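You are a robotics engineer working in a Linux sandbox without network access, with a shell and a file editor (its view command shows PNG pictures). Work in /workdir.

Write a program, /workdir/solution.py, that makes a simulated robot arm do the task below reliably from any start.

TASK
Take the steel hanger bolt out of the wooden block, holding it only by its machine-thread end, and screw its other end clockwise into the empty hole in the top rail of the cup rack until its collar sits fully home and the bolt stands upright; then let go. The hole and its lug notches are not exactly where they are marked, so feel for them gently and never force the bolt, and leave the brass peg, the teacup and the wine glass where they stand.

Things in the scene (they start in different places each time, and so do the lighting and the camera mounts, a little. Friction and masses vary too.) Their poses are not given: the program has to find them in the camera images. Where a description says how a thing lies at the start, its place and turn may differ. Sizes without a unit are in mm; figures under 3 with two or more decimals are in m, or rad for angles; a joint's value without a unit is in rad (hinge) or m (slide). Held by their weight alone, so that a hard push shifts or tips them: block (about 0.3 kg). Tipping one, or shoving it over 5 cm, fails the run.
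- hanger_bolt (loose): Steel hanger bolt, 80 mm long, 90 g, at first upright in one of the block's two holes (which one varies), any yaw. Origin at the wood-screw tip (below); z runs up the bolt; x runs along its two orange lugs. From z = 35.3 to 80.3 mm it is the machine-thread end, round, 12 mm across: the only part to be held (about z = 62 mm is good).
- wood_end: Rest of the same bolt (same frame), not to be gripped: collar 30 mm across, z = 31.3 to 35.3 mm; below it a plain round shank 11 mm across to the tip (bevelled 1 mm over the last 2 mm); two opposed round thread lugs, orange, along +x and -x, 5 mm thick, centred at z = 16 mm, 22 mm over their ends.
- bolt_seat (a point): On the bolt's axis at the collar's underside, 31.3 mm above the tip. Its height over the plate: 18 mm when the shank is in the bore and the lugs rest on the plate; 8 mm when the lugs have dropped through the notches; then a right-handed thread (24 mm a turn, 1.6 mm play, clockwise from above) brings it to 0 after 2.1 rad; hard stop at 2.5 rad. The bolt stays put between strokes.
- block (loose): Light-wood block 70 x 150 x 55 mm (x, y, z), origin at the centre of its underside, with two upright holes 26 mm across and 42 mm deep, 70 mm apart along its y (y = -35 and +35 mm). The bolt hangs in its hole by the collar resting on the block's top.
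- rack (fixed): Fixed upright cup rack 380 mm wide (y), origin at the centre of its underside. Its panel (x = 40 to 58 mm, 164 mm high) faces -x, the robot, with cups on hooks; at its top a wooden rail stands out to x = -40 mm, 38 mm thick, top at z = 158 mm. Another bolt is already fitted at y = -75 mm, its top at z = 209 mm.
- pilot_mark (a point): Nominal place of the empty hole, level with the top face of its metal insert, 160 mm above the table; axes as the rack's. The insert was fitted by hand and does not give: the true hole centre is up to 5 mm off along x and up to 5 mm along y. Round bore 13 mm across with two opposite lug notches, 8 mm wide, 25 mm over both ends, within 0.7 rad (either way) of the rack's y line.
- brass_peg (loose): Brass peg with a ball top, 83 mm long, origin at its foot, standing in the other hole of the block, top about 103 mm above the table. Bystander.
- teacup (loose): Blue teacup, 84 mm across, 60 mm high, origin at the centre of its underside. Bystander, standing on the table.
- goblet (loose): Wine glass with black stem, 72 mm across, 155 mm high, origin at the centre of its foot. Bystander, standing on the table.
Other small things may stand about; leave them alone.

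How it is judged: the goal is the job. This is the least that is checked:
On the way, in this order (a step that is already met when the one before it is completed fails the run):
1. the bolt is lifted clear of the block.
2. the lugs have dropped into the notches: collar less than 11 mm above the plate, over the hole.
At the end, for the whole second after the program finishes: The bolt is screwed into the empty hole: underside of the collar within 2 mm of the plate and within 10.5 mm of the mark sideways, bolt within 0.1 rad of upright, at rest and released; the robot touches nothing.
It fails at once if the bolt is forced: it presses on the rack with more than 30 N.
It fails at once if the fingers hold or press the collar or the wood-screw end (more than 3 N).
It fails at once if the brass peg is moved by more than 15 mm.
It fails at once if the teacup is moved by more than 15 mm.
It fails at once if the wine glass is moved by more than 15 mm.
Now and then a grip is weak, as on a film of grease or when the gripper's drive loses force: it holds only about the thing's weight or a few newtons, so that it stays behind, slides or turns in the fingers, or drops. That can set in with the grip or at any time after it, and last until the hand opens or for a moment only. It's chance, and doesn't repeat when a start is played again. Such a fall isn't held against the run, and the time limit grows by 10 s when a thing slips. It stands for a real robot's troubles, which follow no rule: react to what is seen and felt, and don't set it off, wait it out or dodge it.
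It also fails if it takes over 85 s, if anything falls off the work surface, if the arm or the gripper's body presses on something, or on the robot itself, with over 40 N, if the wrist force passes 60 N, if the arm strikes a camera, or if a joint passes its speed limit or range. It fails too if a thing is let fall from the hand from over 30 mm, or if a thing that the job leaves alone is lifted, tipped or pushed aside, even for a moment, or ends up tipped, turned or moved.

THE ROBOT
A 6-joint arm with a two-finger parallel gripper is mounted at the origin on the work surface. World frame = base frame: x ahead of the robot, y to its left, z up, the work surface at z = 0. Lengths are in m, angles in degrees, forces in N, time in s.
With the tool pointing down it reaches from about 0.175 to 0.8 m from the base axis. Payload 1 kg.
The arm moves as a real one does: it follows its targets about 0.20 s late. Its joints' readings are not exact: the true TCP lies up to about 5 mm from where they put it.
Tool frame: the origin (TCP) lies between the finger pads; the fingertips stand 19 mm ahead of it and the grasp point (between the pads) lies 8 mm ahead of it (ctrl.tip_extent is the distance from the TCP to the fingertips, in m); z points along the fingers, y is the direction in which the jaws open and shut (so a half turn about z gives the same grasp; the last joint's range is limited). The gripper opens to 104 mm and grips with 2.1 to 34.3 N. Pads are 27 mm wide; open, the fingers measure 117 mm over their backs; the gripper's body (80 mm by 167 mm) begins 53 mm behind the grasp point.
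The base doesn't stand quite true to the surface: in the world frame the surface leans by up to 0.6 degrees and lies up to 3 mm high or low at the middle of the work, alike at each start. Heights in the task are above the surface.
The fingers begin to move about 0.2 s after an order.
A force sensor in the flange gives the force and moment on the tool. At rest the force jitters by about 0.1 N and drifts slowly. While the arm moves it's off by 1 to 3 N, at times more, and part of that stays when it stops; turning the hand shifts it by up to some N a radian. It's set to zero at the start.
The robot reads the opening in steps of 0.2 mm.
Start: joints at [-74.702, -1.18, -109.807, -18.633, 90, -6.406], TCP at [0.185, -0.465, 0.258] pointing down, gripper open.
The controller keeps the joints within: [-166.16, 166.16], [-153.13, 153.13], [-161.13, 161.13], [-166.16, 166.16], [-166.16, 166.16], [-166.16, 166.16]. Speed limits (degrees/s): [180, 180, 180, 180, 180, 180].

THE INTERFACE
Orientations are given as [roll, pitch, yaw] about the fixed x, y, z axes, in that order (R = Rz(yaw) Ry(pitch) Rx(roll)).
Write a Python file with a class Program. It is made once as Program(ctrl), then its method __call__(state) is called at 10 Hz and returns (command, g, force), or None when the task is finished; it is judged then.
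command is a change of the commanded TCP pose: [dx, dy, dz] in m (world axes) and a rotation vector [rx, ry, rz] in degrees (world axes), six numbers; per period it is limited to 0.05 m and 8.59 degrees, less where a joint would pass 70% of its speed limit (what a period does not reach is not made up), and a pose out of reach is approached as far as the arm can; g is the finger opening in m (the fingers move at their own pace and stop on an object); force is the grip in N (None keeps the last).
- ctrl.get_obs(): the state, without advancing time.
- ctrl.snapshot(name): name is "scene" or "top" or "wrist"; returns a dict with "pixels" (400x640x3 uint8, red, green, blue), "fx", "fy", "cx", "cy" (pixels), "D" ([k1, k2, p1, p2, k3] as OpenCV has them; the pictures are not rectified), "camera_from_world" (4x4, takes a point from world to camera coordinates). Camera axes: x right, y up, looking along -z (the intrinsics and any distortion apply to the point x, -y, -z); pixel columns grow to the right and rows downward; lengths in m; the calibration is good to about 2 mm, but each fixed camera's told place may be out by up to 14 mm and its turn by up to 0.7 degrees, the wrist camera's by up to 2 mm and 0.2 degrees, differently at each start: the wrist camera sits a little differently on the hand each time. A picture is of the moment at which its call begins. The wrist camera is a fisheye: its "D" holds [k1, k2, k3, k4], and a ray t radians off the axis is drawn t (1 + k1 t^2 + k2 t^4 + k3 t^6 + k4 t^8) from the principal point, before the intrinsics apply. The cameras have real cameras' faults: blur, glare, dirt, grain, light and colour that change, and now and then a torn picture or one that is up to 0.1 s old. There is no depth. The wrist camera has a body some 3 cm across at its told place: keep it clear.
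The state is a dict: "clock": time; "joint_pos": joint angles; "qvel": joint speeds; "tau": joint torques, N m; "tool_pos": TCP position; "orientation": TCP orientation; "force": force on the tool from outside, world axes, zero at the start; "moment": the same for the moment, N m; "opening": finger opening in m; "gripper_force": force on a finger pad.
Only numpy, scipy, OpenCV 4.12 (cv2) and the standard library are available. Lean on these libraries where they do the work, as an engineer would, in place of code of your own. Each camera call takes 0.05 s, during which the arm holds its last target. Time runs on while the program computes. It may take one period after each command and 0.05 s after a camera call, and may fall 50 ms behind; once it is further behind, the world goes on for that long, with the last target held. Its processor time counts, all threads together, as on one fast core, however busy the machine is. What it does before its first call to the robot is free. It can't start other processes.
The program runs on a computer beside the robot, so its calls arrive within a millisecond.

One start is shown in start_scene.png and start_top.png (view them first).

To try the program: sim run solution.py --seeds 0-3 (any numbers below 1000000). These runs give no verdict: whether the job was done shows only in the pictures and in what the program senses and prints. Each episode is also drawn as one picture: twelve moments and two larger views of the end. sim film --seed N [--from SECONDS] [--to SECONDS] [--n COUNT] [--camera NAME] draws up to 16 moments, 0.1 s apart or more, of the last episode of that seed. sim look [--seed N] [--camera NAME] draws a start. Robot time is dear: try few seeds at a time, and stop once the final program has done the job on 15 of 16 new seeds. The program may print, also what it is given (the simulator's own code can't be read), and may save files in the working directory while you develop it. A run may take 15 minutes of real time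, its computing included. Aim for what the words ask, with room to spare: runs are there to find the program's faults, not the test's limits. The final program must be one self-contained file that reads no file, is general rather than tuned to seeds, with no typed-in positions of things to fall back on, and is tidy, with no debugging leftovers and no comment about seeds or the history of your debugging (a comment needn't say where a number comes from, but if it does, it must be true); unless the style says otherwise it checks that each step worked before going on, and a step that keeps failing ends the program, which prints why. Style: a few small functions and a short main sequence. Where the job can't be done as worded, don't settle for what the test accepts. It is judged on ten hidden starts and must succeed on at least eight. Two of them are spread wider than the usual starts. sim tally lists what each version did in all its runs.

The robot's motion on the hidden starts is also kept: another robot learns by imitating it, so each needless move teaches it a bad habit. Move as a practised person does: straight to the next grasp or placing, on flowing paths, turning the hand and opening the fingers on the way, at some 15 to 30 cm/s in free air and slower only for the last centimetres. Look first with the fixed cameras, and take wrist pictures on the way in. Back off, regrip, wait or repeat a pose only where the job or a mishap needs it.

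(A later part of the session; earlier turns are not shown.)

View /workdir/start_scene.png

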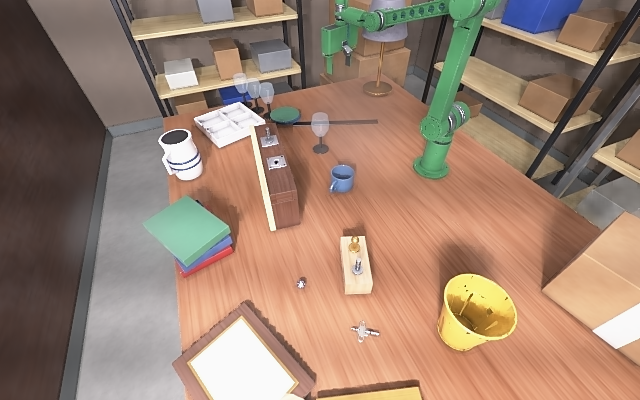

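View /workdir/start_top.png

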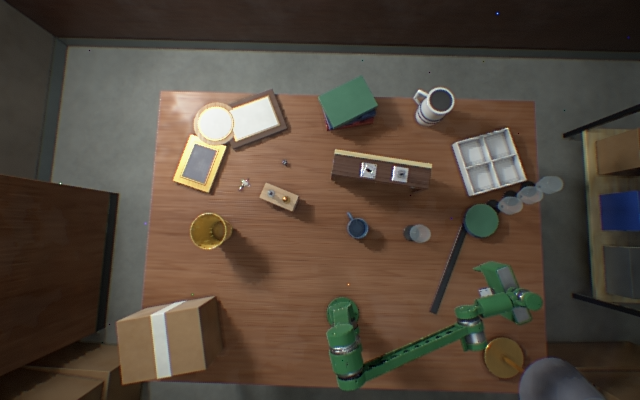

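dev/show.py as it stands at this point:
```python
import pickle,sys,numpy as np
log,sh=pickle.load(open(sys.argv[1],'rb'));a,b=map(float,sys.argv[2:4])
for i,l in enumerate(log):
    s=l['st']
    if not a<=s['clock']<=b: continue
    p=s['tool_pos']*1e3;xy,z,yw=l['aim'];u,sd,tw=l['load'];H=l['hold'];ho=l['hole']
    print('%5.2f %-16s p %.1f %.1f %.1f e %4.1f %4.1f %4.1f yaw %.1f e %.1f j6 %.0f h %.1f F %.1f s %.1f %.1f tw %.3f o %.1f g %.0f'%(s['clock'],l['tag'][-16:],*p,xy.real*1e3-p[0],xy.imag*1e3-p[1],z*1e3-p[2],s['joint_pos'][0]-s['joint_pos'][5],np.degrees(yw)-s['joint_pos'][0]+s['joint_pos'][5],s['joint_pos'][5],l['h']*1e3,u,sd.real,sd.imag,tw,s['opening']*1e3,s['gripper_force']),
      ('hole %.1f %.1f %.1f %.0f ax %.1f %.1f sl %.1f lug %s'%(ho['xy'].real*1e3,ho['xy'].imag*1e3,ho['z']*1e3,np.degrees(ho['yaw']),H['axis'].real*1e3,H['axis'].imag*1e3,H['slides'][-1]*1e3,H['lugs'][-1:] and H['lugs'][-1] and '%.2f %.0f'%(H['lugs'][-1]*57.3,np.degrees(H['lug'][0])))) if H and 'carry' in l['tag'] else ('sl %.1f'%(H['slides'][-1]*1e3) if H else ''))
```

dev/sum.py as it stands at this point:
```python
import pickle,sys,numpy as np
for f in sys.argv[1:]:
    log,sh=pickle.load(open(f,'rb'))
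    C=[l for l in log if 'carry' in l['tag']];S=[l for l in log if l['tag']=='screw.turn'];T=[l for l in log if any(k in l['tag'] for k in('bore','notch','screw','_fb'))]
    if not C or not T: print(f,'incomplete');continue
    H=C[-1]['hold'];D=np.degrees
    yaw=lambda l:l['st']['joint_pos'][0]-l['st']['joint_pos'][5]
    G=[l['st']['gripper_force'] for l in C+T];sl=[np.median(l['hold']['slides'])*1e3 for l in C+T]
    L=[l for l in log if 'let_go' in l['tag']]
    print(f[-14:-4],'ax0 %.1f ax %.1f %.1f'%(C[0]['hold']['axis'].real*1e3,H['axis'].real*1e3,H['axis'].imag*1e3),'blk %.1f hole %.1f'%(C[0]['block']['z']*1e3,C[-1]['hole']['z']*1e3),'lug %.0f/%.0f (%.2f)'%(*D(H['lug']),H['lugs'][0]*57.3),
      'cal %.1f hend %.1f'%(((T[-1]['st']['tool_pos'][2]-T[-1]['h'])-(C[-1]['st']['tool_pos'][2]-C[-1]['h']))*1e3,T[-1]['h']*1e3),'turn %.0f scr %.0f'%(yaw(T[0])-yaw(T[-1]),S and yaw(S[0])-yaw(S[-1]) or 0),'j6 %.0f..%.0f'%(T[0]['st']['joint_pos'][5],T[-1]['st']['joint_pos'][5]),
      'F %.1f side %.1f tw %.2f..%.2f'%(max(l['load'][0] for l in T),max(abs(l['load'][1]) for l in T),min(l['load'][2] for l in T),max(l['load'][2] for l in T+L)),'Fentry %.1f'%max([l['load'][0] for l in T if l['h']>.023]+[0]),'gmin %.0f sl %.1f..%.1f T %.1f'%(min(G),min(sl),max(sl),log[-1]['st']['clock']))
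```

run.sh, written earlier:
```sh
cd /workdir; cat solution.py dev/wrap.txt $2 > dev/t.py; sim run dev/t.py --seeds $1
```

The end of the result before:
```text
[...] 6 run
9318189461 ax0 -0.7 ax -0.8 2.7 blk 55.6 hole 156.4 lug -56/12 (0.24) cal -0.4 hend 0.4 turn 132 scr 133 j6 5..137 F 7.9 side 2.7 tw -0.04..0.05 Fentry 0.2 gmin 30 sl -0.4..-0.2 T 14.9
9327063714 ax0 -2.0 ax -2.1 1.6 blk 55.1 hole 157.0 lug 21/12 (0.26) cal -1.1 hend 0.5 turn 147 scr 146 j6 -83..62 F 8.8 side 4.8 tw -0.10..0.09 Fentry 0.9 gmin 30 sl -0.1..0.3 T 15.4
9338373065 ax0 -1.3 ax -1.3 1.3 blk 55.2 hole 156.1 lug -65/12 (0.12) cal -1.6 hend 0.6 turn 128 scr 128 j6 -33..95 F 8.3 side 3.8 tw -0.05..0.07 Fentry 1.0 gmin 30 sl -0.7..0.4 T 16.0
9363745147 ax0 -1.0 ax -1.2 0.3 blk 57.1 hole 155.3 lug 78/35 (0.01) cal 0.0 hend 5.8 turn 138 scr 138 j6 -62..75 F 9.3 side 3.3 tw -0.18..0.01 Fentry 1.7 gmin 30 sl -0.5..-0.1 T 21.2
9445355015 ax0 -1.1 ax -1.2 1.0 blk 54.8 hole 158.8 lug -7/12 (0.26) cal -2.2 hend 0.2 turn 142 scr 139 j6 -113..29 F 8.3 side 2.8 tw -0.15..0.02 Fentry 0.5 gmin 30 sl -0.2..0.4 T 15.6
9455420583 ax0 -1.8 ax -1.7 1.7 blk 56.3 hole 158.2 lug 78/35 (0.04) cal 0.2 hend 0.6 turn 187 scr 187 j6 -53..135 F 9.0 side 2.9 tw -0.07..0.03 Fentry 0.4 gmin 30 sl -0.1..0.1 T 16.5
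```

```bash
cd /workdir; python3 dev/show.py data/r9363745147.pkl 5.2 6.2 | cut -c1-150; mkdir -p data/b4; mv data/r* data/b4
mk(){ cat > dev/h$1.txt <<E
def HOOK(s,st,r):
    if r is None: return r
    tag=s.log[-1]['tag'];k=s.__dict__.setdefault('weak',0)
    if k==0 and ($2): s.weak=1;print('weak at',st['clock'])
    if s.weak==1 and r[1]>0.02: s.weak=2
    return (r[0],r[1],2.1) if s.weak==1 else r
E
}
mk A "'find_bore' in tag"; mk B "tag=='screw.turn' and s.height<.005"; mk E "tag=='lift' and s.arm.z>.125"; mk F "tag=='carry' and abs(s.arm.xy-s.picked_at.xy)>.06"
cat > dev/hC.txt <<'E'
_sh=see_hole
def see_hole(*a,**k):
    p=_sh(*a,**k)
    if p: p.xy+=.003-.003j
    return p
E
cat > dev/hD.txt <<'E'
_la=Hold.lug_angle
Hold.lug_angle=lambda s:(_la(s)[0]+55*DEG,12*DEG)
E
for p in A:19 B:17 C:18 D:15 E:16 F:18; do echo == $p; sh dev/run.sh ${p#*:} dev/h${p%:*}.txt | grep -v -e drawn -e printed -e "1 run"; done; python3 dev/sum.py data/r*
```

```text
 5.26 ck.grip.set_jaws p 398.0 381.2 99.8 e  0.0 -0.5  0.2 yaw 59.0 e -0.0 j6 -21 h nan F 2.8 s -0.8 -0.4 tw -0.015 o 11.4 g 22 
 5.36 ck.grip.set_jaws p 398.0 381.2 99.9 e  0.0 -0.6  0.2 yaw 59.0 e -0.0 j6 -21 h nan F 1.4 s -0.2 0.1 tw 0.012 o 11.2 g 30 
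 5.46 lift             p 398.0 381.3 99.9 e  0.0 -0.6  7.4 yaw 59.0 e -0.0 j6 -21 h nan F 1.6 s -0.3 0.1 tw 0.016 o 11.2 g 30 sl 0.0
 5.56 lift.put_back    p 398.0 381.2 99.8 e  0.0 -0.6  7.4 yaw 59.0 e -0.0 j6 -21 h nan F 0.0 s 0.0 0.0 tw 0.000 o 11.8 g 7 sl 0.0
 5.66 lift.put_back    p 397.0 380.3 100.3 e  1.0  0.3  3.0 yaw 59.0 e -0.0 j6 -21 h nan F -2.4 s 0.1 0.1 tw 0.004 o 11.8 g 7 sl 0.0
 5.76 lift.put_back    p 396.8 380.2 102.3 e  1.2  0.5 -2.3 yaw 59.0 e -0.0 j6 -21 h nan F -2.1 s 0.1 0.1 tw 0.024 o 11.6 g 7 sl 0.0
 5.86 back_off.release p 397.1 380.4 102.9 e  0.0  0.0  2.0 yaw 59.0 e 0.0 j6 -21 h nan F -1.9 s 0.0 0.0 tw 0.014 o 11.6 g 7 sl 0.0
 5.96 release.set_jaws p 397.8 381.0 103.1 e -0.8 -0.6  1.8 yaw 59.0 e -0.0 j6 -21 h nan F -0.9 s 0.0 -0.1 tw -0.024 o 11.6 g 7 sl 0.0
 6.06 release.set_jaws p 397.9 381.0 103.1 e -0.8 -0.6  1.8 yaw 59.0 e -0.0 j6 -21 h nan F -1.0 s -0.0 -0.1 tw 0.002 o 11.6 g 7 sl 0.0
 6.16 release.set_jaws p 397.7 380.8 103.4 e -0.6 -0.4  1.5 yaw 59.0 e -0.0 j6 -21 h nan F -1.2 s 0.1 0.0 tw -0.018 o 29.4 g 0 sl 0.0
== A:19
seed 19: ran (27.38 s, 0.23 s of it while the program computed)
  peaks (forces smoothed over 0.04 s; joint_speed as a share of its limit): {'wrist_N': 10.93, 'joint_speed': 0.54}
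    weak at 8.1333
    The bolt is home.
    /workdir/data/r9645700197.pkl PICK@0.0 grip@4.6 set_jaws@4.7 LIFT@5.1 CARRY@5.9 sink@8.1 turn@9.9 sink@10.1 release@11.2 set_jaws@11.3 move@11.8 set_jaws@12.1 sink@12.6 turn@13.1 sink@14.9 turn@15.7 SCREW@16.1 sink@16.3 turn@16.7 SCREW@17.1 sink@17.3 turn@17.7 SCREW@18.0 sink@18.2 turn@18.6 SCREW@18.8 sink@19.0 turn@19.4 SCREW@23.6 sink@23.8 turn@24.2 release@24.6 set_jaws@24.7 move@25.2 @26.1
== B:17
seed 17: ran (23.69 s, 0.34 s of it while the program computed)
  peaks (forces smoothed over 0.04 s; joint_speed as a share of its limit): {'wrist_N': 9.45, 'joint_speed': 0.44}
    weak at 12.7917
    The bolt is home.
    /workdir/data/r9806698457.pkl PICK@0.0 grip@4.7 set_jaws@4.8 LIFT@5.3 CARRY@6.0 sink@8.6 turn@10.6 sink@10.9 turn@11.6 release@16.9 set_jaws@17.0 move@17.5 set_jaws@18.4 sink@18.9 turn@19.3 SCREW@19.8 sink@20.0 turn@20.4 release@20.9 set_jaws@21.0 move@21.5 @22.4
== C:18
seed 18: ran (22.42 s, 0.32 s of it while the program computed)
  peaks (forces smoothed over 0.04 s; joint_speed as a share of its limit): {'wrist_N': 7.44, 'joint_speed': 0.58}
    The bolt is home.
    /workdir/data/r9947270744.pkl PICK@0.0 grip@4.8 set_jaws@4.9 LIFT@5.4 CARRY@6.1 sink@8.9 FIND_BORE@9.7 sink@15.0 turn@16.9 release@19.6 set_jaws@19.7 move@20.2 @21.1
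== D:15
seed 15: ran (20.54 s, 0.14 s of it while the program computed)
  peaks (forces smoothed over 0.04 s; joint_speed as a share of its limit): {'wrist_N': 9.4, 'joint_speed': 0.56}
    The bolt is home.
    /workdir/data/r100309085.pkl PICK@0.0 grip@4.2 set_jaws@4.3 LIFT@4.8 CARRY@5.5 sink@8.3 turn@10.1 sink@14.2 turn@15.1 release@17.7 set_jaws@17.8 move@18.3 @19.2
== E:16
seed 16: ran (22.41 s, 0.51 s of it while the program computed)
  peaks (forces smoothed over 0.04 s; joint_speed as a share of its limit): {'wrist_N': 8.21, 'joint_speed': 0.42}
    weak at 6.2583
    The bolt is home.
    /workdir/data/r285601786.pkl PICK@0.0 grip@5.2 set_jaws@5.3 LIFT@5.8 put_back@6.4 release@8.1 set_jaws@8.2 BACK_OFF@8.7 PICK@9.2 grip@10.1 set_jaws@10.2 LIFT@10.7 CARRY@11.4 sink@14.6 turn@17.2 release@19.6 set_jaws@19.7 move@20.2 @21.1
== F:18
seed 18: ran (21.39 s, 0.14 s of it while the program computed)
  peaks (forces smoothed over 0.04 s; joint_speed as a share of its limit): {'wrist_N': 7.44, 'joint_speed': 0.58}
    weak at 6.4917
    The bolt is home.
    /workdir/data/r452536767.pkl PICK@0.0 grip@4.6 set_jaws@4.7 LIFT@5.2 CARRY@5.9 sink@8.7 release@11.8 set_jaws@11.9 move@12.4 set_jaws@12.8 sink@13.3 turn@13.7 release@18.6 set_jaws@18.7 move@19.2 @20.1
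r100309085 ax0 -0.7 ax -0.7 2.6 blk 56.0 hole 157.1 lug -2/12 (0.28) cal -0.8 hend 0.5 turn 256 scr 256 j6 -120..136 F 9.1 side 5.4 tw -0.12..0.06 Fentry 0.0 gmin 30 sl -0.4..0.1 T 19.2
r285601786 ax0 -1.2 ax -1.3 1.3 blk 55.5 hole 156.0 lug -63/12 (0.14) cal -1.2 hend 0.5 turn 128 scr 128 j6 -31..97 F 9.1 side 3.9 tw -0.05..0.05 Fentry 1.2 gmin 30 sl -0.8..-0.2 T 21.1
r452536767 ax0 -1.2 ax -1.2 1.0 blk 54.9 hole 157.6 lug -7/12 (0.26) cal -8.3 hend 10.4 turn 138 scr 138 j6 -113..25 F 8.0 side 2.4 tw -0.17..0.05 Fentry 0.5 gmin 2 sl -0.1..0.4 T 20.1
9645700197 ax0 -1.9 ax -1.8 1.7 blk 56.2 hole 158.0 lug 78/35 (0.04) cal -5.0 hend -1.5 turn 174 scr 174 j6 -52..122 F 11.0 side 2.7 tw -0.12..0.26 Fentry 0.5 gmin 2 sl -0.1..0.3 T 26.1
9806698457 ax0 -1.9 ax -2.0 1.6 blk 55.2 hole 157.2 lug 22/12 (0.29) cal -8.5 hend 17.7 turn 180 scr 180 j6 -81..98 F 8.2 side 5.3 tw -0.08..0.20 Fentry 0.0 gmin 2 sl -0.2..0.0 T 22.4
9947270744 ax0 -1.1 ax -1.1 1.0 blk 54.9 hole 157.8 lug -7/12 (0.26) cal -1.3 hend 0.3 turn 143 scr 140 j6 -113..29 F 8.9 side 3.0 tw -0.18..0.02 Fentry 8.0 gmin 30 sl -0.2..0.2 T 21.1
```

```bash
cd /workdir; ls data/r*; python3 dev/show.py data/r9645700197.pkl 9.6 20.5 | cut -c1-140
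```

```bash
cd /workdir; python3 dev/show.py data/r9806698457.pkl 12.6 21.2 | cut -c1-140 | awk 'NR%3==0'; echo; python3 dev/show.py data/r452536767.pkl 10 14 | cut -c1-140 | awk 'NR%2==0'; echo; python3 dev/show.py data/r9947270744.pkl 9.5 15.5 | cut -c1-140 | awk 'NR%3==0'
```

```text
data/r100309085.pkl
data/r285601786.pkl
data/r452536767.pkl
data/r9645700197.pkl
data/r9806698457.pkl
data/r9947270744.pkl
 9.68 find_bore.sink   p 550.5 100.9 219.0 e -0.2 -0.5 -3.3 yaw 57.0 e -0.0 j6 -52 h 19.3 F 2.5 s -0.4 0.1 tw -0.000 o 11.8 g 2 sl 0.5
 9.78 find_bore.sink   p 551.0 101.0 218.8 e -0.7 -0.6 -3.3 yaw 57.0 e -0.0 j6 -52 h 19.0 F 4.0 s -0.7 0.3 tw -0.011 o 11.8 g 2 sl 0.5
 9.88 screw.turn       p 551.4 101.1 218.5 e -1.1 -0.8 -3.0 yaw 57.0 e -3.0 j6 -52 h 18.8 F 5.9 s -0.6 0.4 tw 0.000 o 12.0 g 2 sl 0.5
 9.98 screw.turn       p 551.2 101.0 217.6 e -0.9 -0.9 -3.0 yaw 56.8 e -5.8 j6 -52 h 17.9 F 5.2 s -0.5 0.3 tw 0.018 o 12.0 g 2 sl 0.5
10.08 screw.sink       p 550.9 100.9 216.6 e -0.6 -0.8 -3.3 yaw 55.5 e -4.6 j6 -51 h 16.8 F 4.7 s -0.2 0.3 tw -0.007 o 11.8 g 2 sl 0.5
10.18 screw.sink       p 550.8 100.8 215.9 e -0.5 -0.7 -3.3 yaw 53.5 e -2.5 j6 -49 h 16.1 F 5.4 s -0.1 0.2 tw 0.010 o 11.8 g 2 sl 0.5
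10.28 screw.sink       p 550.8 100.7 214.9 e -0.5 -0.6 -3.3 yaw 52.1 e -1.1 j6 -47 h 15.1 F 4.5 s -0.1 0.2 tw 0.000 o 11.8 g 2 sl 0.5
10.38 screw.sink       p 550.6 100.6 213.6 e -0.3 -0.4 -3.3 yaw 51.4 e -0.4 j6 -47 h 13.9 F 5.1 s 0.1 0.1 tw 0.009 o 11.8 g 2 sl 0.5
10.48 screw.sink       p 550.5 100.5 212.5 e -0.2 -0.3 -3.3 yaw 51.1 e -0.1 j6 -46 h 12.7 F 5.4 s 0.2 0.0 tw 0.002 o 11.8 g 2 sl 0.5
10.58 screw.sink       p 550.5 100.4 211.2 e -0.1 -0.3 -3.3 yaw 51.0 e -0.0 j6 -46 h 11.5 F 5.1 s 0.2 0.0 tw 0.009 o 11.8 g 2 sl 0.5
10.68 screw.sink       p 550.4 100.4 210.0 e -0.1 -0.2 -3.3 yaw 51.0 e -0.0 j6 -46 h 10.2 F 5.2 s 0.3 -0.1 tw 0.003 o 11.8 g 2 sl 0.5
10.78 screw.sink       p 550.4 100.3 208.7 e -0.0 -0.2 -3.3 yaw 51.0 e 0.0 j6 -46 h 8.9 F 4.8 s 0.3 -0.0 tw -0.006 o 11.8 g 2 sl 0.5
10.88 screw.sink       p 550.3 100.3 207.4 e  0.0 -0.1 -3.3 yaw 51.0 e 0.0 j6 -46 h 7.7 F 4.7 s 0.4 -0.0 tw -0.011 o 11.8 g 2 sl 0.5
10.98 screw.sink       p 550.3 100.2 206.1 e  0.0 -0.1 -3.3 yaw 51.0 e 0.0 j6 -46 h 6.4 F 5.2 s 0.3 -0.1 tw -0.003 o 11.8 g 2 sl 0.5
11.08 screw.sink       p 550.3 100.2 204.8 e  0.0 -0.1 -3.3 yaw 51.0 e 0.0 j6 -46 h 5.1 F 5.4 s 0.3 -0.1 tw 0.009 o 11.8 g 2 sl 0.5
11.18 regrip.release   p 550.3 100.2 203.6 e  0.0  0.0  2.0 yaw 51.0 e 0.0 j6 -46 h 3.8 F 5.5 s 0.3 -0.1 tw 0.003 o 11.8 g 2 sl 0.5
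11.28 release.set_jaws p 550.6 100.3 203.4 e -0.3 -0.1  2.1 yaw 51.0 e 0.0 j6 -46 h 3.7 F 8.4 s -1.5 -0.2 tw 0.012 o 11.2 g 30 sl 0.5
11.38 release.set_jaws p 550.5 100.3 203.4 e -0.2 -0.1  2.1 yaw 50.9 e 0.0 j6 -46 h 3.7 F 8.5 s -0.9 -0.1 tw -0.004 o 11.2 g 30 sl 0.5
11.48 release.set_jaws p 548.4 100.7 200.9 e  1.8 -0.5  4.6 yaw 50.9 e 0.0 j6 -46 h 1.2 F 0.9 s -0.1 0.1 tw 0.003 o 29.0 g 0 sl 0.5
11.58 release.set_jaws p 548.4 100.7 200.9 e  1.9 -0.5  4.6 yaw 50.9 e 0.0 j6 -46 h 1.2 F 1.4 s -0.0 0.0 tw 0.001 o 40.4 g 0 sl 0.5
11.68 release.set_jaws p 548.5 100.6 201.1 e  1.7 -0.4  4.4 yaw 50.9 e 0.0 j6 -46 h 1.4 F 0.8 s -0.0 0.1 tw 0.004 o 41.8 g 0 sl 0.5
11.78 regrip.move      p 549.1 100.5 202.3 e  1.1 -0.3  7.8 yaw 50.9 e 0.0 j6 -46 h 2.5 F 0.8 s -0.0 -0.1 tw 0.006 o 42.0 g 0 sl 0.5
11.88 regrip.move      p 549.5 100.5 203.6 e  0.8 -0.3  6.6 yaw 50.9 e 0.0 j6 -46 h 3.8 F 1.0 s -0.1 -0.1 tw 0.017 o 42.0 g 0 sl 0.5
11.98 regrip.move      p 549.8 100.5 206.0 e  0.5 -0.3  4.1 yaw 50.9 e 0.0 j6 -46 h 6.3 F 0.9 s 0.0 0.0 tw -0.012 o 42.0 g 0 sl 0.5
12.08 regrip.set_jaws  p 550.1 100.5 208.2 e  0.2 -0.3  1.9 yaw 50.9 e 0.0 j6 -46 h 8.5 F 0.0 s 0.0 0.0 tw 0.000 o 42.0 g 0 sl 0.5
12.18 regrip.set_jaws  p 550.1 100.5 209.0 e  0.1 -0.3  1.1 yaw 50.9 e 0.0 j6 -46 h 9.3 F -0.2 s -0.0 0.1 tw -0.013 o 42.0 g 0 sl 0.5
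12.28 regrip.set_jaws  p 550.1 100.5 209.3 e  0.1 -0.3  0.8 yaw 51.0 e 0.0 j6 -46 h 9.6 F 0.0 s -0.1 0.0 tw 0.008 o 42.0 g 0 sl 0.5
12.38 regrip.set_jaws  p 550.1 100.5 209.5 e  0.1 -0.3  0.6 yaw 50.9 e 0.0 j6 -46 h 9.7 F -0.1 s 0.0 -0.0 tw 0.000 o 24.2 g 0 sl 0.5
12.48 regrip.set_jaws  p 550.2 100.3 209.6 e  0.1 -0.1  0.5 yaw 50.9 e 0.1 j6 -46 h 9.8 F -0.8 s 0.2 -0.1 tw -0.000 o 11.2 g 30 sl 0.5
12.58 regrip.sink      p 550.2 100.3 209.6 e  0.1 -0.1 -2.5 yaw 50.9 e 0.1 j6 -46 h 18.0 F -0.9 s 0.2 -0.0 tw 0.012 o 11.2 g 30 sl 0.5
12.68 regrip.sink      p 550.2 100.3 209.6 e  0.1 -0.1 -3.3 yaw 50.9 e 0.1 j6 -46 h 18.0 F -1.0 s 0.2 -0.0 tw 0.006 o 11.2 g 30 sl 0.5
12.78 regrip.sink      p 550.5 100.4 209.8 e -0.2 -0.2 -3.3 yaw 50.9 e 0.1 j6 -46 h 18.2 F -1.1 s -0.2 -0.1 tw -0.011 o 11.2 g 30 sl 0.5
12.88 regrip.sink      p 550.9 100.4 209.4 e -0.6 -0.2 -3.3 yaw 50.9 e 0.1 j6 -46 h 17.8 F 1.1 s -1.0 -0.2 tw -0.020 o 11.2 g 30 sl 0.5
12.98 regrip.sink      p 551.1 100.6 209.2 e -1.0 -0.4 -3.3 yaw 50.9 e 0.1 j6 -46 h 17.7 F 3.2 s -1.9 -0.1 tw -0.017 o 11.2 g 30 sl 0.5
13.08 screw.turn       p 551.3 100.8 209.1 e -1.4 -0.8 -3.0 yaw 50.9 e -2.9 j6 -46 h 17.5 F 5.6 s -2.4 -0.2 tw -0.018 o 11.2 g 30 sl 0.5
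13.18 screw.turn       p 551.4 100.9 209.0 e -1.7 -1.0 -2.7 yaw 50.8 e -5.8 j6 -46 h 17.4 F 6.8 s -2.7 -0.2 tw -0.002 o 11.2 g 30 sl 0.5
13.28 screw.turn       p 551.4 100.9 209.0 e -1.9 -1.2 -2.7 yaw 49.8 e -7.8 j6 -45 h 17.4 F 7.0 s -2.6 -0.1 tw 0.039 o 11.2 g 30 sl 0.5
13.38 screw.turn       p 551.4 101.0 209.0 e -2.1 -1.4 -2.5 yaw 47.6 e -8.6 j6 -43 h 17.4 F 7.7 s -2.4 0.0 tw 0.002 o 11.2 g 30 sl 0.5
13.48 screw.turn       p 551.4 101.0 208.9 e -2.3 -1.5 -2.8 yaw 44.9 e -8.9 j6 -40 h 17.3 F 6.6 s -2.1 0.0 tw -0.002 o 11.2 g 30 sl 0.5
13.58 screw.turn       p 551.4 100.9 208.9 e -2.4 -1.6 -2.9 yaw 42.0 e -9.1 j6 -37 h 17.3 F 6.4 s -1.8 -0.0 tw 0.022 o 11.2 g 30 sl 0.5
13.68 screw.turn       p 551.3 100.9 208.9 e -2.4 -1.7 -2.5 yaw 39.1 e -9.1 j6 -34 h 17.3 F 7.8 s -1.4 -0.2 tw 0.007 o 11.2 g 30 sl 0.5
13.78 screw.turn       p 551.3 100.8 208.9 e -2.4 -1.7 -2.8 yaw 36.1 e -9.2 j6 -31 h 17.3 F 6.8 s -1.1 -0.2 tw 0.007 o 11.2 g 30 sl 0.5
13.88 screw.turn       p 551.1 100.6 208.9 e -2.4 -1.7 -2.9 yaw 33.1 e -9.2 j6 -28 h 17.3 F 6.5 s -0.8 -0.2 tw 0.010 o 11.2 g 30 sl 0.5
13.98 screw.turn       p 551.1 100.5 208.8 e -2.3 -1.7 -2.9 yaw 30.2 e -9.2 j6 -26 h 17.3 F 6.5 s -0.5 -0.2 tw 0.007 o 11.2 g 30 sl 0.5
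14.08 screw.turn       p 551.0 100.4 208.8 e -2.4 -1.7 -3.0 yaw 27.2 e -9.2 j6 -23 h 17.2 F 6.0 s -0.3 -0.1 tw 0.022 o 11.2 g 30 sl 0.5
14.18 screw.turn       p 551.1 100.3 208.8 e -2.5 -1.7 -2.9 yaw 24.2 e -9.2 j6 -20 h 17.2 F 6.4 s -0.1 -0.1 tw 0.013 o 11.2 g 30 sl 0.5
14.28 screw.turn       p 551.1 100.2 208.9 e -2.6 -1.8 -2.8 yaw 21.2 e -9.2 j6 -17 h 17.3 F 6.6 s -0.0 -0.1 tw 0.028 o 11.2 g 30 sl 0.5
14.38 screw.turn       p 551.1 100.1 208.9 e -2.6 -1.7 -2.6 yaw 18.2 e -9.2 j6 -14 h 17.3 F 7.2 s 0.1 -0.1 tw 0.024 o 11.2 g 30 sl 0.5
14.48 screw.turn       p 551.1 99.9 209.0 e -2.7 -1.7 -3.0 yaw 15.2 e -9.2 j6 -11 h 17.4 F 6.1 s 0.3 -0.1 tw 0.022 o 11.2 g 30 sl 0.5
14.58 screw.turn       p 551.0 99.7 209.0 e -2.7 -1.6 -3.0 yaw 12.2 e -9.2 j6 -8 h 17.4 F 5.6 s 0.4 -0.1 tw 0.018 o 11.2 g 30 sl 0.5
14.68 screw.turn       p 551.0 99.5 209.0 e -2.7 -1.5 -2.9 yaw 9.2 e -9.2 j6 -5 h 17.4 F 6.3 s 0.5 -0.2 tw 0.013 o 11.2 g 30 sl 0.5
14.78 screw.turn       p 550.8 99.2 208.8 e -2.7 -1.3 -2.8 yaw 6.1 e -9.2 j6 -2 h 17.2 F 6.6 s 0.7 -0.4 tw -0.004 o 11.2 g 30 sl 0.5
14.88 screw.sink       p 549.9 98.2 207.3 e -1.8 -0.3 -3.3 yaw 2.8 e -6.3 j6 2 h 15.7 F 3.1 s 0.8 -0.3 tw -0.062 o 11.2 g 30 sl 0.5
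14.98 screw.sink       p 549.9 97.4 207.0 e -1.8  0.5 -3.3 yaw -0.3 e -4.0 j6 5 h 15.4 F 3.4 s 0.5 0.3 tw -0.082 o 11.2 g 30 sl 0.5
15.08 screw.sink       p 549.7 97.6 206.6 e -1.6  0.3 -3.3 yaw -2.1 e -2.9 j6 6 h 15.0 F 3.1 s 1.0 -0.1 tw -0.080 o 11.2 g 30 sl 0.5
15.18 screw.sink       p 549.6 97.8 206.2 e -1.4  0.0 -3.3 yaw -3.3 e -1.8 j6 8 h 14.6 F 2.6 s 1.7 0.0 tw -0.038 o 11.2 g 30 sl 0.5
15.28 screw.sink       p 549.1 98.1 204.9 e -0.7 -0.2 -3.3 yaw -4.2 e -1.1 j6 9 h 13.3 F 3.4 s 2.7 0.5 tw -0.038 o 11.2 g 30 sl 0.5
15.38 screw.sink       p 549.0 98.3 204.3 e -0.4 -0.4 -3.3 yaw -4.8 e -0.8 j6 9 h 12.8 F 4.4 s 2.5 0.2 tw -0.044 o 11.2 g 30 sl 0.5
15.48 screw.sink       p 549.3 98.3 204.0 e -0.6 -0.3 -3.3 yaw -5.1 e -0.5 j6 9 h 12.4 F 6.0 s 1.8 0.1 tw -0.036 o 11.2 g 30 sl 0.5
15.58 screw.sink       p 549.6 98.3 203.8 e -0.9 -0.3 -2.8 yaw -5.3 e -0.3 j6 10 h 12.2 F 7.7 s 0.7 -0.0 tw -0.019 o 11.2 g 30 sl 0.5
15.68 screw.turn       p 549.8 98.4 203.7 e -1.3 -0.6 -2.1 yaw -5.4 e -7.2 j6 10 h 8.0 F 9.0 s 0.2 -0.1 tw -0.041 o 11.2 g 30 sl 0.5
15.78 screw.turn       p 549.8 98.5 203.7 e -1.6 -0.9 -2.4 yaw -5.9 e -13.7 j6 10 h 8.0 F 8.1 s 0.2 -0.3 tw -0.006 o 11.2 g 30 sl 0.5
15.88 screw.turn       p 549.7 98.5 203.6 e -1.8 -1.1 -2.5 yaw -8.6 e -18.0 j6 13 h 7.9 F 7.6 s 0.4 -0.5 tw 0.039 o 11.2 g 30 sl 0.5
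15.98 screw.turn       p 549.5 98.4 203.3 e -1.9 -1.0 -2.2 yaw -13.8 e -19.8 j6 18 h 7.6 F 8.6 s -0.2 -0.8 tw 0.118 o 11.2 g 30 sl 0.5
16.08 screw            p 549.3 98.4 203.1 e -1.4 -1.0 -1.8 yaw -19.9 e -5.7 j6 24 h 7.4 F 9.9 s -1.0 -0.9 tw 0.261 o 11.2 g 30 sl 0.5
16.18 screw            p 549.3 98.3 203.1 e -1.0 -0.7 -2.0 yaw -25.8 e 8.2 j6 30 h 7.4 F 9.4 s 0.8 -1.0 tw 0.253 o 11.2 g 30 sl 0.5
16.28 screw.sink       p 549.3 98.1 203.0 e -0.9 -0.5 -2.4 yaw -26.3 e 11.3 j6 31 h 7.3 F 8.9 s 0.4 -0.9 tw 0.232 o 11.2 g 30 sl 0.5
16.38 screw.sink       p 549.4 97.7 203.0 e -1.0 -0.1 -2.8 yaw -22.6 e 7.6 j6 27 h 7.3 F 7.6 s 1.3 -0.0 tw 0.049 o 11.2 g 30 sl 0.5
16.48 screw.sink       p 549.6 97.5 203.0 e -1.0  0.1 -3.1 yaw -18.7 e 3.8 j6 23 h 7.3 F 6.7 s 1.4 0.3 tw 0.017 o 11.2 g 30 sl 0.5
16.58 screw.sink       p 549.7 97.5 202.8 e -1.2  0.1 -2.7 yaw -16.4 e 1.5 j6 21 h 7.1 F 8.0 s 0.8 -0.0 tw 0.015 o 11.2 g 30 sl 0.5
16.68 screw.turn       p 549.8 97.5 202.7 e -1.4 -0.0 -2.4 yaw -15.4 e -2.5 j6 20 h 7.0 F 8.1 s 0.4 -0.1 tw 0.010 o 11.2 g 30 sl 0.5
16.78 screw.turn       p 549.8 97.6 202.7 e -1.5 -0.1 -2.3 yaw -15.1 e -5.9 j6 19 h 7.0 F 8.5 s 0.3 -0.0 tw 0.015 o 11.2 g 30 sl 0.5
16.88 screw.turn       p 549.7 97.9 202.7 e -1.5 -0.5 -2.4 yaw -16.1 e -7.8 j6 21 h 7.0 F 7.9 s 0.3 -0.5 tw 0.062 o 11.2 g 30 sl 0.5
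16.98 screw.turn       p 549.6 98.1 202.7 e -1.6 -0.7 -2.4 yaw -18.2 e -8.7 j6 23 h 7.0 F 8.1 s 0.1 -0.8 tw 0.148 o 11.2 g 30 sl 0.5
17.08 screw            p 549.5 98.1 202.6 e -1.2 -0.6 -2.0 yaw -20.8 e 1.9 j6 25 h 6.9 F 9.3 s -0.3 -0.9 tw 0.186 o 11.2 g 30 sl 0.5
17.18 screw            p 549.5 98.2 202.5 e -0.8 -0.5 -2.0 yaw -23.0 e 12.1 j6 28 h 6.9 F 9.4 s -0.5 -1.2 tw 0.192 o 11.2 g 30 sl 0.5
17.28 screw.sink       p 549.5 97.9 202.5 e -0.9 -0.3 -2.6 yaw -21.4 e 10.4 j6 26 h 6.8 F 8.5 s 0.1 -0.7 tw 0.074 o 11.2 g 30 sl 0.5
17.38 screw.sink       p 549.6 97.6 202.4 e -0.9 -0.0 -3.1 yaw -17.0 e 6.1 j6 21 h 6.7 F 6.8 s 0.8 -0.1 tw -0.006 o 11.2 g 30 sl 0.5
17.48 screw.sink       p 549.6 97.7 202.2 e -0.9 -0.1 -3.0 yaw -13.7 e 2.4 j6 18 h 6.5 F 7.1 s 0.4 -0.1 tw -0.048 o 11.2 g 30 sl 0.5
17.58 screw.sink       p 549.6 97.8 202.0 e -1.0 -0.2 -2.9 yaw -12.1 e 0.5 j6 16 h 6.3 F 7.2 s 0.0 -0.1 tw -0.038 o 11.2 g 30 sl 0.5
17.68 screw.turn       p 549.7 97.9 201.9 e -1.1 -0.4 -2.3 yaw -11.5 e -3.0 j6 16 h 6.2 F 8.5 s -0.5 -0.3 tw -0.025 o 11.2 g 30 sl 0.5
17.78 screw.turn       p 549.7 97.9 201.9 e -1.3 -0.5 -2.2 yaw -11.6 e -6.0 j6 16 h 6.2 F 8.7 s -0.6 -0.4 tw -0.001 o 11.2 g 30 sl 0.5
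17.88 screw.turn       p 549.7 98.1 201.9 e -1.4 -0.7 -2.2 yaw -12.6 e -8.0 j6 17 h 6.2 F 8.5 s -0.4 -0.6 tw 0.033 o 11.2 g 30 sl 0.5
17.98 screw            p 549.5 98.3 201.8 e -1.0 -0.8 -2.2 yaw -14.8 e 2.2 j6 19 h 6.1 F 8.8 s -0.5 -1.1 tw 0.081 o 11.2 g 30 sl 0.5
18.08 screw            p 549.4 98.3 201.7 e -0.6 -0.6 -2.3 yaw -16.8 e 12.2 j6 21 h 6.0 F 8.4 s -0.4 -1.0 tw 0.078 o 11.2 g 30 sl 0.5
18.18 screw.sink       p 549.5 98.0 201.6 e -0.6 -0.2 -2.7 yaw -15.3 e 10.8 j6 20 h 5.9 F 8.1 s -0.4 -0.4 tw -0.013 o 11.2 g 30 sl 0.5
18.28 screw.sink       p 549.5 97.7 201.5 e -0.7 -0.0 -2.7 yaw -10.7 e 5.6 j6 15 h 5.8 F 8.1 s -0.6 -0.1 tw -0.086 o 11.2 g 30 sl 0.5
18.38 screw.sink       p 549.5 97.8 201.3 e -0.7 -0.1 -2.6 yaw -7.3 e 1.9 j6 12 h 5.6 F 8.5 s -0.9 -0.2 tw -0.070 o 11.2 g 30 sl 0.5
18.48 screw.sink       p 549.5 97.8 201.2 e -0.8 -0.1 -2.4 yaw -6.0 e -0.2 j6 10 h 5.6 F 8.9 s -1.4 -0.3 tw -0.095 o 11.2 g 30 sl 0.5
18.58 screw.turn       p 549.5 97.9 201.2 e -1.0 -0.4 -2.1 yaw -5.6 e -3.5 j6 10 h 5.5 F 9.0 s -1.5 -0.4 tw -0.060 o 11.2 g 30 sl 0.5
18.68 screw.turn       p 549.5 98.0 201.2 e -1.2 -0.5 -2.1 yaw -5.9 e -6.2 j6 10 h 5.5 F 9.1 s -1.5 -0.4 tw -0.059 o 11.2 g 30 sl 0.5
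18.78 screw            p 549.5 98.3 201.2 e -1.0 -0.7 -2.1 yaw -7.0 e 2.9 j6 11 h 5.5 F 9.0 s -1.2 -0.9 tw 0.073 o 11.2 g 30 sl 0.5
18.88 screw            p 549.4 98.4 201.2 e -0.7 -0.6 -1.9 yaw -8.7 e 12.5 j6 13 h 5.5 F 9.7 s -1.0 -1.0 tw 0.001 o 11.2 g 30 sl 0.5
18.98 screw.sink       p 549.5 98.1 201.1 e -0.8 -0.3 -2.1 yaw -7.1 e 10.5 j6 12 h 5.4 F 10.1 s -1.4 -0.6 tw -0.094 o 11.2 g 30 sl 0.5
19.08 screw.sink       p 549.5 97.7 201.0 e -1.0  0.1 -2.5 yaw -2.4 e 5.5 j6 7 h 5.3 F 8.7 s -1.8 -0.2 tw -0.094 o 11.2 g 30 sl 0.5
19.18 screw.sink       p 549.4 97.7 200.9 e -1.1  0.1 -2.4 yaw 0.8 e 2.0 j6 4 h 5.2 F 9.0 s -1.8 -0.1 tw -0.084 o 11.2 g 30 sl 0.5
19.28 screw.sink       p 549.4 97.8 200.8 e -1.1 -0.1 -2.2 yaw 2.2 e 0.4 j6 2 h 5.2 F 9.7 s -1.7 -0.2 tw -0.082 o 11.2 g 30 sl 0.5
19.38 screw.turn       p 549.4 97.8 200.8 e -1.3 -0.3 -1.7 yaw 2.6 e -3.0 j6 2 h 5.1 F 10.5 s -1.7 -0.2 tw -0.082 o 11.2 g 30 sl 0.5
19.48 screw.turn       p 549.4 97.9 200.8 e -1.5 -0.4 -1.6 yaw 2.5 e -5.9 j6 2 h 5.1 F 10.7 s -1.7 -0.2 tw -0.060 o 11.2 g 30 sl 0.5
19.58 screw.turn       p 549.3 98.2 200.8 e -1.6 -0.8 -1.8 yaw 1.3 e -7.7 j6 3 h 5.1 F 10.1 s -1.3 -0.4 tw -0.009 o 11.2 g 30 sl 0.5
19.68 screw.turn       p 549.1 98.5 200.8 e -1.6 -1.2 -2.0 yaw -0.7 e -8.8 j6 5 h 5.1 F 9.4 s -0.9 -0.5 tw 0.017 o 11.2 g 30 sl 0.5
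19.78 screw.turn       p 549.0 98.5 200.7 e -1.5 -1.3 -2.1 yaw -3.3 e -9.1 j6 8 h 5.0 F 8.9 s -0.1 -0.4 tw 0.034 o 11.2 g 30 sl 0.5
19.88 screw.turn       p 548.9 98.5 200.6 e -1.6 -1.3 -1.8 yaw -6.2 e -9.2 j6 11 h 4.9 F 10.2 s 0.2 -0.6 tw 0.016 o 11.2 g 30 sl 0.5
19.98 screw.turn       p 548.8 98.4 200.4 e -1.6 -1.4 -2.3 yaw -9.2 e -9.3 j6 14 h 4.7 F 8.4 s 0.6 -0.7 tw 0.031 o 11.2 g 30 sl 0.5
20.08 screw.turn       p 548.7 98.4 200.3 e -1.6 -1.4 -2.8 yaw -12.2 e -9.3 j6 17 h 4.6 F 6.6 s 1.1 -0.8 tw 0.013 o 11.2 g 30 sl 0.5
20.18 screw.turn       p 548.6 98.3 200.1 e -1.5 -1.5 -2.5 yaw -15.1 e -9.3 j6 20 h 4.4 F 7.8 s 1.2 -0.8 tw 0.034 o 11.2 g 30 sl 0.5
20.28 screw.turn       p 548.6 98.3 199.8 e -1.5 -1.5 -2.3 yaw -18.1 e -9.3 j6 23 h 4.2 F 8.3 s 1.4 -0.8 tw 0.039 o 11.2 g 30 sl 0.5
20.38 screw.turn       p 548.5 98.3 199.7 e -1.5 -1.7 -2.2 yaw -21.1 e -9.3 j6 26 h 4.0 F 8.8 s 1.6 -0.7 tw 0.024 o 11.2 g 30 sl 0.5
20.48 screw.turn       p 548.5 98.3 199.6 e -1.4 -1.7 -2.6 yaw -24.1 e -9.3 j6 29 h 3.9 F 7.3 s 1.9 -0.7 tw 0.052 o 11.2 g 30 sl 0.5
```

```text
12.89 screw.turn       p 606.2 -74.4 203.0 e -1.5 -0.3 -3.0 yaw -16.1 e -20.5 j6 4 h 4.1 F 3.8 s 0.4 -0.7 tw 0.080 o 11.8 g 2 sl 0.1
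13.19 screw.turn       p 605.8 -74.3 201.5 e -2.0 -0.5 -3.0 yaw -37.1 e -20.5 j6 25 h 2.7 F 4.8 s 0.4 -0.7 tw 0.062 o 11.8 g 2 sl 0.1
13.49 screw.turn       p 605.3 -74.5 200.3 e -1.8 -0.2 -3.0 yaw -55.8 e -8.4 j6 43 h 1.5 F 5.3 s 0.5 -0.8 tw 0.050 o 11.8 g 2 sl 0.1
13.79 screw.turn       p 605.1 -74.7 199.7 e -1.9 -0.0 -3.0 yaw -64.3 e -6.5 j6 52 h 0.9 F 4.4 s 0.5 -0.5 tw 0.097 o 11.8 g 2 sl 0.1
14.09 screw.turn       p 604.8 -75.5 199.2 e -1.8  0.9 -3.0 yaw -70.8 e -6.5 j6 58 h 0.4 F 4.0 s 0.7 -0.8 tw 0.068 o 11.8 g 2 sl 0.1
14.39 screw.turn       p 604.6 -76.1 198.8 e -1.7  1.6 -3.0 yaw -77.5 e -6.5 j6 65 h -0.0 F 4.3 s 0.9 -0.8 tw 0.072 o 11.8 g 2 sl 0.1
14.69 screw.turn       p 604.4 -76.1 198.4 e -1.7  1.7 -3.0 yaw -84.1 e -6.5 j6 72 h -0.4 F 4.4 s 0.8 -0.9 tw 0.036 o 11.8 g 2 sl 0.1
14.99 screw.turn       p 604.3 -76.2 198.0 e -1.7  1.9 -3.0 yaw -90.7 e -6.4 j6 78 h -0.8 F 4.5 s 0.8 -0.7 tw 0.070 o 11.8 g 2 sl 0.1
15.29 screw.turn       p 604.2 -75.8 197.5 e -1.7  1.7 -3.0 yaw -97.3 e -6.5 j6 85 h -1.3 F 4.3 s 0.9 -0.6 tw 0.098 o 11.8 g 2 sl 0.1
15.59 screw.turn       p 604.1 -75.4 197.1 e -1.7  1.4 -3.0 yaw -103.9 e -6.5 j6 91 h -1.8 F 4.3 s 0.9 -0.6 tw 0.099 o 11.8 g 2 sl 0.1
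15.89 screw.turn       p 604.1 -75.0 196.7 e -1.7  1.2 -3.0 yaw -110.4 e -6.6 j6 98 h -2.2 F 4.2 s 1.1 -0.7 tw 0.102 o 11.8 g 2 sl 0.1
16.19 screw.turn       p 604.1 -74.7 196.3 e -1.7  1.0 -3.0 yaw -117.0 e -6.6 j6 105 h -2.5 F 3.6 s 1.1 -0.8 tw 0.085 o 11.8 g 2 sl 0.1
16.49 screw.turn       p 604.2 -74.5 195.8 e -1.7  1.1 -3.0 yaw -123.6 e -6.6 j6 111 h -3.0 F 3.5 s 1.0 -0.6 tw 0.058 o 11.8 g 2 sl 0.1
16.79 screw.turn       p 604.2 -74.4 195.4 e -1.6  1.2 -3.0 yaw -130.2 e -6.5 j6 118 h -3.4 F 4.0 s 1.1 -0.6 tw 0.062 o 11.8 g 2 sl 0.1
17.09 release.set_jaws p 604.0 -74.3 195.3 e  0.2 -0.1  1.9 yaw -134.0 e 1.5 j6 122 h -3.5 F 2.6 s 3.2 -1.1 tw 0.066 o 11.2 g 30 sl 0.1
17.39 release.set_jaws p 602.9 -73.7 194.2 e  1.3 -0.7  3.0 yaw -132.5 e 0.1 j6 120 h -4.6 F -0.3 s -0.7 -0.5 tw 0.028 o 41.8 g 0 sl 0.1
17.69 regrip.move      p 603.8 -73.9 197.9 e  0.8 -1.6 12.1 yaw -130.8 e 15.4 j6 119 h -0.9 F -0.1 s -0.6 -0.4 tw 0.041 o 42.0 g 0 sl 0.1
17.99 regrip.move      p 604.5 -74.1 207.2 e  0.1 -1.4  2.8 yaw -115.4 e 10.0 j6 103 h 8.4 F -0.3 s -0.6 -0.4 tw 0.063 o 42.0 g 0 sl 0.1
18.29 regrip.move      p 604.4 -74.1 208.0 e  0.2 -1.4  2.1 yaw -106.3 e 0.9 j6 94 h 9.2 F 0.3 s -0.7 -0.4 tw 0.049 o 42.0 g 0 sl 0.1
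18.59 regrip.set_jaws  p 604.5 -74.9 209.3 e  0.1 -0.6  0.8 yaw -105.4 e 0.0 j6 93 h 10.5 F 0.6 s -0.1 0.1 tw 0.008 o 42.0 g 0 sl 0.1
18.89 regrip.sink      p 604.5 -75.1 209.5 e  0.1 -0.4 -2.5 yaw -105.4 e -0.0 j6 93 h 18.0 F 0.0 s 0.1 -0.0 tw 0.013 o 11.0 g 30 sl 0.1
19.19 regrip.sink      p 605.2 -75.3 209.5 e -0.5 -0.2 -3.3 yaw -105.4 e -0.0 j6 93 h 18.0 F 0.3 s -0.6 -0.0 tw 0.015 o 11.0 g 30 sl 0.1
19.49 screw.turn       p 605.8 -75.6 209.2 e -1.5  0.4 -3.0 yaw -106.9 e -7.5 j6 95 h 17.7 F 4.9 s -1.4 -0.1 tw 0.013 o 11.0 g 30 sl 0.1
19.79 screw            p 605.7 -76.0 209.2 e -1.7  0.8 -2.9 yaw -114.6 e 2.2 j6 102 h 17.6 F 6.3 s -1.7 0.0 tw 0.150 o 11.0 g 30 sl 0.1
20.09 screw.sink       p 605.8 -75.9 209.2 e -1.9  0.4 -3.1 yaw -110.7 e 6.2 j6 98 h 17.7 F 6.7 s -1.2 0.1 tw 0.022 o 11.0 g 30 sl 0.1
20.39 screw.turn       p 606.0 -75.7 209.2 e -2.1  0.3 -2.8 yaw -105.2 e -2.3 j6 93 h 17.7 F 6.6 s -0.6 -0.1 tw -0.021 o 11.0 g 30 sl 0.1
20.69 screw.turn       p 605.9 -76.1 209.2 e -2.2  1.1 -2.7 yaw -108.2 e -8.2 j6 96 h 17.7 F 7.0 s -1.1 0.1 tw 0.007 o 11.0 g 30 sl 0.1
20.99 release.set_jaws p 605.7 -76.3 209.2 e  0.1 -0.0  2.0 yaw -116.1 e 2.4 j6 104 h 17.6 F 7.0 s -0.8 -0.2 tw 0.155 o 11.0 g 30 sl 0.1

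10.19 find_bore.sink   p 601.0 14.9 220.3 e  0.1 -0.4 -3.3 yaw 109.1 e -0.0 j6 -113 h 20.0 F -0.2 s 0.1 0.1 tw 0.003 o 11.8 g 2 sl -0.3
10.39 find_bore.sink   p 601.0 14.9 217.8 e  0.1 -0.4 -3.3 yaw 109.1 e -0.0 j6 -113 h 17.4 F 0.1 s 0.0 0.1 tw 0.002 o 11.8 g 2 sl -0.3
10.59 find_bore.sink   p 601.4 14.9 215.9 e -0.2 -0.4 -3.3 yaw 108.8 e 0.3 j6 -113 h 15.5 F 1.3 s -0.3 0.2 tw 0.010 o 11.8 g 2 sl -0.3
10.79 find_bore.sink   p 601.1 14.9 213.0 e  0.1 -0.4 -3.3 yaw 108.9 e 0.1 j6 -113 h 12.7 F 0.5 s 0.1 0.1 tw -0.015 o 11.8 g 2 sl -0.3
10.99 find_bore.sink   p 600.8 14.9 210.1 e  0.4 -0.4 -3.3 yaw 109.0 e 0.0 j6 -113 h 9.7 F -0.8 s 0.1 0.1 tw 0.005 o 11.8 g 2 sl -0.3
11.19 find_bore.sink   p 601.1 14.8 207.8 e  0.0 -0.3 -3.3 yaw 109.1 e 0.0 j6 -113 h 7.5 F 1.2 s -0.3 0.0 tw 0.010 o 11.8 g 2 sl -0.3
11.39 find_bore.sink   p 602.1 13.3 207.3 e -0.9  1.2 -3.3 yaw 109.2 e -0.1 j6 -113 h 6.9 F 3.9 s -0.4 -0.1 tw -0.020 o 11.8 g 2 sl -0.3
11.59 find_bore.sink   p 601.9 12.6 205.6 e -0.8  1.9 -3.3 yaw 109.0 e 0.1 j6 -113 h 5.3 F 5.4 s -0.1 -0.1 tw -0.011 o 11.8 g 2 sl -0.3
11.79 regrip.release   p 601.5 13.4 203.4 e  0.0  0.0  2.0 yaw 109.0 e 0.0 j6 -113 h 3.1 F 4.6 s 0.2 -0.3 tw -0.001 o 11.8 g 2 sl -0.3
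11.99 release.set_jaws p 601.6 13.5 203.4 e -0.1 -0.2  2.1 yaw 109.0 e -0.0 j6 -113 h 3.0 F 7.1 s -0.1 -0.7 tw 0.012 o 11.2 g 30 sl -0.3
12.19 release.set_jaws p 599.7 17.4 201.0 e  1.8 -4.0  4.5 yaw 109.3 e -0.3 j6 -113 h 0.6 F 0.6 s 0.1 0.9 tw 0.012 o 40.4 g 0 sl -0.3
12.39 regrip.move      p 600.5 15.9 202.1 e  1.0 -2.6  8.2 yaw 109.2 e -0.2 j6 -113 h 1.8 F 0.7 s 0.0 0.3 tw -0.023 o 42.0 g 0 sl -0.3
12.59 regrip.move      p 601.0 14.5 205.8 e  0.4 -1.1  4.8 yaw 109.0 e -0.1 j6 -113 h 5.5 F -0.6 s 0.1 0.2 tw -0.031 o 42.0 g 0 sl -0.3
12.79 regrip.set_jaws  p 601.4 13.9 209.4 e  0.1 -0.6  1.2 yaw 109.0 e -0.0 j6 -113 h 9.1 F 0.0 s 0.0 0.0 tw 0.000 o 42.0 g 0 sl -0.3
12.99 regrip.set_jaws  p 601.3 13.8 209.9 e  0.2 -0.4  0.7 yaw 109.0 e -0.0 j6 -113 h 9.6 F 0.8 s -0.0 -0.1 tw 0.017 o 42.0 g 0 sl -0.3
13.19 regrip.set_jaws  p 601.4 13.8 210.1 e  0.1 -0.4  0.5 yaw 109.0 e 0.0 j6 -113 h 9.7 F 0.5 s 0.1 -0.1 tw -0.008 o 11.2 g 30 sl -0.3
13.39 regrip.sink      p 601.4 13.8 210.1 e  0.1 -0.4 -3.3 yaw 109.0 e 0.0 j6 -113 h 18.0 F 0.4 s 0.1 -0.1 tw -0.014 o 11.2 g 30 sl -0.3
13.59 regrip.sink      p 602.0 13.6 210.0 e -0.5 -0.3 -3.3 yaw 109.0 e 0.0 j6 -113 h 17.9 F 1.7 s -0.5 -0.2 tw -0.001 o 11.2 g 30 sl -0.3
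13.79 screw.turn       p 602.5 13.5 209.8 e -1.1 -0.2 -3.0 yaw 108.8 e -5.8 j6 -113 h 17.7 F 5.1 s -2.1 -0.0 tw -0.008 o 11.2 g 30 sl -0.3
13.99 screw.turn       p 602.6 13.3 209.7 e -1.4 -0.1 -2.9 yaw 105.3 e -8.3 j6 -109 h 17.7 F 6.5 s -2.4 0.0 tw 0.028 o 11.2 g 30 sl -0.3

 9.72 find_bore        p 605.5 12.0 230.6 e -0.8 -0.0 -1.9 yaw 109.2 e -0.0 j6 -113 h 30.1 F 6.3 s -1.0 -0.0 tw -0.038 o 11.2 g 30 sl -0.2
10.02 find_bore        p 605.7 12.0 230.6 e -2.5 -0.9 -1.4 yaw 109.2 e 0.0 j6 -113 h 30.1 F 7.9 s -1.1 -0.0 tw -0.056 o 11.2 g 30 sl -0.2
10.32 find_bore        p 605.4 11.7 230.6 e  0.1 -1.8 -1.7 yaw 109.2 e 0.0 j6 -113 h 30.1 F 7.1 s -0.2 0.6 tw -0.041 o 11.2 g 30 sl -0.2
10.62 find_bore        p 606.1 11.2 230.6 e  0.9  0.8 -1.6 yaw 109.2 e -0.0 j6 -113 h 30.1 F 7.3 s -0.9 0.6 tw -0.046 o 11.2 g 30 sl -0.2
10.92 find_bore        p 607.4 11.3 230.6 e -1.6  3.1 -1.5 yaw 109.1 e 0.1 j6 -113 h 30.1 F 7.6 s -1.1 0.0 tw -0.032 o 11.2 g 30 sl -0.2
11.22 find_bore        p 607.1 11.6 230.6 e -4.1  3.0 -1.6 yaw 109.0 e 0.2 j6 -113 h 30.1 F 7.2 s -0.4 -0.2 tw -0.007 o 11.2 g 30 sl -0.2
11.52 find_bore        p 605.1 12.0 230.6 e -4.0  0.8 -2.0 yaw 109.0 e 0.2 j6 -113 h 30.0 F 6.1 s 1.3 -0.1 tw -0.027 o 11.2 g 30 sl -0.2
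11.82 find_bore        p 603.3 12.3 230.5 e -2.4 -2.1 -1.9 yaw 109.2 e 0.0 j6 -113 h 29.9 F 6.2 s 1.5 -0.1 tw 0.003 o 11.2 g 30 sl -0.2
12.12 find_bore        p 603.1 11.2 230.5 e -0.6 -3.1 -1.9 yaw 109.2 e -0.0 j6 -114 h 29.9 F 6.5 s 1.3 0.9 tw -0.007 o 11.2 g 30 sl -0.2
12.42 find_bore        p 603.6 9.8 230.5 e  1.5 -2.6 -1.6 yaw 109.3 e -0.1 j6 -114 h 30.0 F 7.4 s -0.4 1.3 tw -0.023 o 11.2 g 30 sl -0.2
12.72 find_bore        p 605.8 8.5 230.6 e  1.8 -0.3 -1.8 yaw 109.2 e -0.0 j6 -114 h 30.1 F 6.6 s -1.0 0.6 tw -0.042 o 11.2 g 30 sl -0.2
13.02 find_bore        p 608.2 8.1 230.7 e  1.0  2.2 -1.5 yaw 109.2 e 0.0 j6 -114 h 30.1 F 7.7 s -1.3 0.2 tw -0.014 o 11.2 g 30 sl -0.2
13.32 find_bore        p 609.6 8.8 230.7 e -0.2  4.3 -1.7 yaw 109.1 e 0.1 j6 -113 h 30.2 F 7.0 s -1.2 -0.3 tw -0.038 o 11.2 g 30 sl -0.2
13.62 find_bore        p 609.9 8.8 230.7 e -1.7  6.7 -1.4 yaw 108.9 e 0.3 j6 -113 h 30.1 F 7.9 s -1.5 -0.4 tw -0.027 o 11.2 g 30 sl -0.2
13.92 find_bore        p 609.7 10.0 230.7 e -3.7  7.0 -1.7 yaw 108.8 e 0.4 j6 -113 h 30.2 F 7.0 s -0.3 -1.4 tw -0.029 o 11.2 g 30 sl -0.2
14.22 find_bore        p 608.0 11.7 230.7 e -4.7  5.6 -1.8 yaw 108.8 e 0.4 j6 -113 h 30.1 F 6.7 s 1.0 -0.9 tw 0.003 o 11.2 g 30 sl -0.2
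14.52 find_bore        p 605.4 12.7 230.6 e -4.6  3.6 -2.0 yaw 108.9 e 0.4 j6 -113 h 30.1 F 6.1 s 1.3 -0.3 tw -0.010 o 11.2 g 30 sl -0.2
14.82 find_bore        p 602.9 13.0 230.4 e -4.0  1.3 -2.0 yaw 108.9 e 0.3 j6 -113 h 29.9 F 5.6 s 1.5 -0.1 tw -0.022 o 11.2 g 30 sl -0.2
15.12 find_bore.sink   p 599.0 14.5 225.9 e -0.2 -1.1 -3.3 yaw 109.2 e 0.0 j6 -113 h 25.4 F 1.4 s 2.4 -0.3 tw -0.003 o 11.2 g 30 sl -0.2
15.42 find_bore.sink   p 598.8 14.3 223.7 e  0.6 -0.8 -3.3 yaw 109.2 e -0.0 j6 -113 h 23.2 F 0.3 s 2.5 0.1 tw -0.008 o 11.2 g 30 sl -0.2
```

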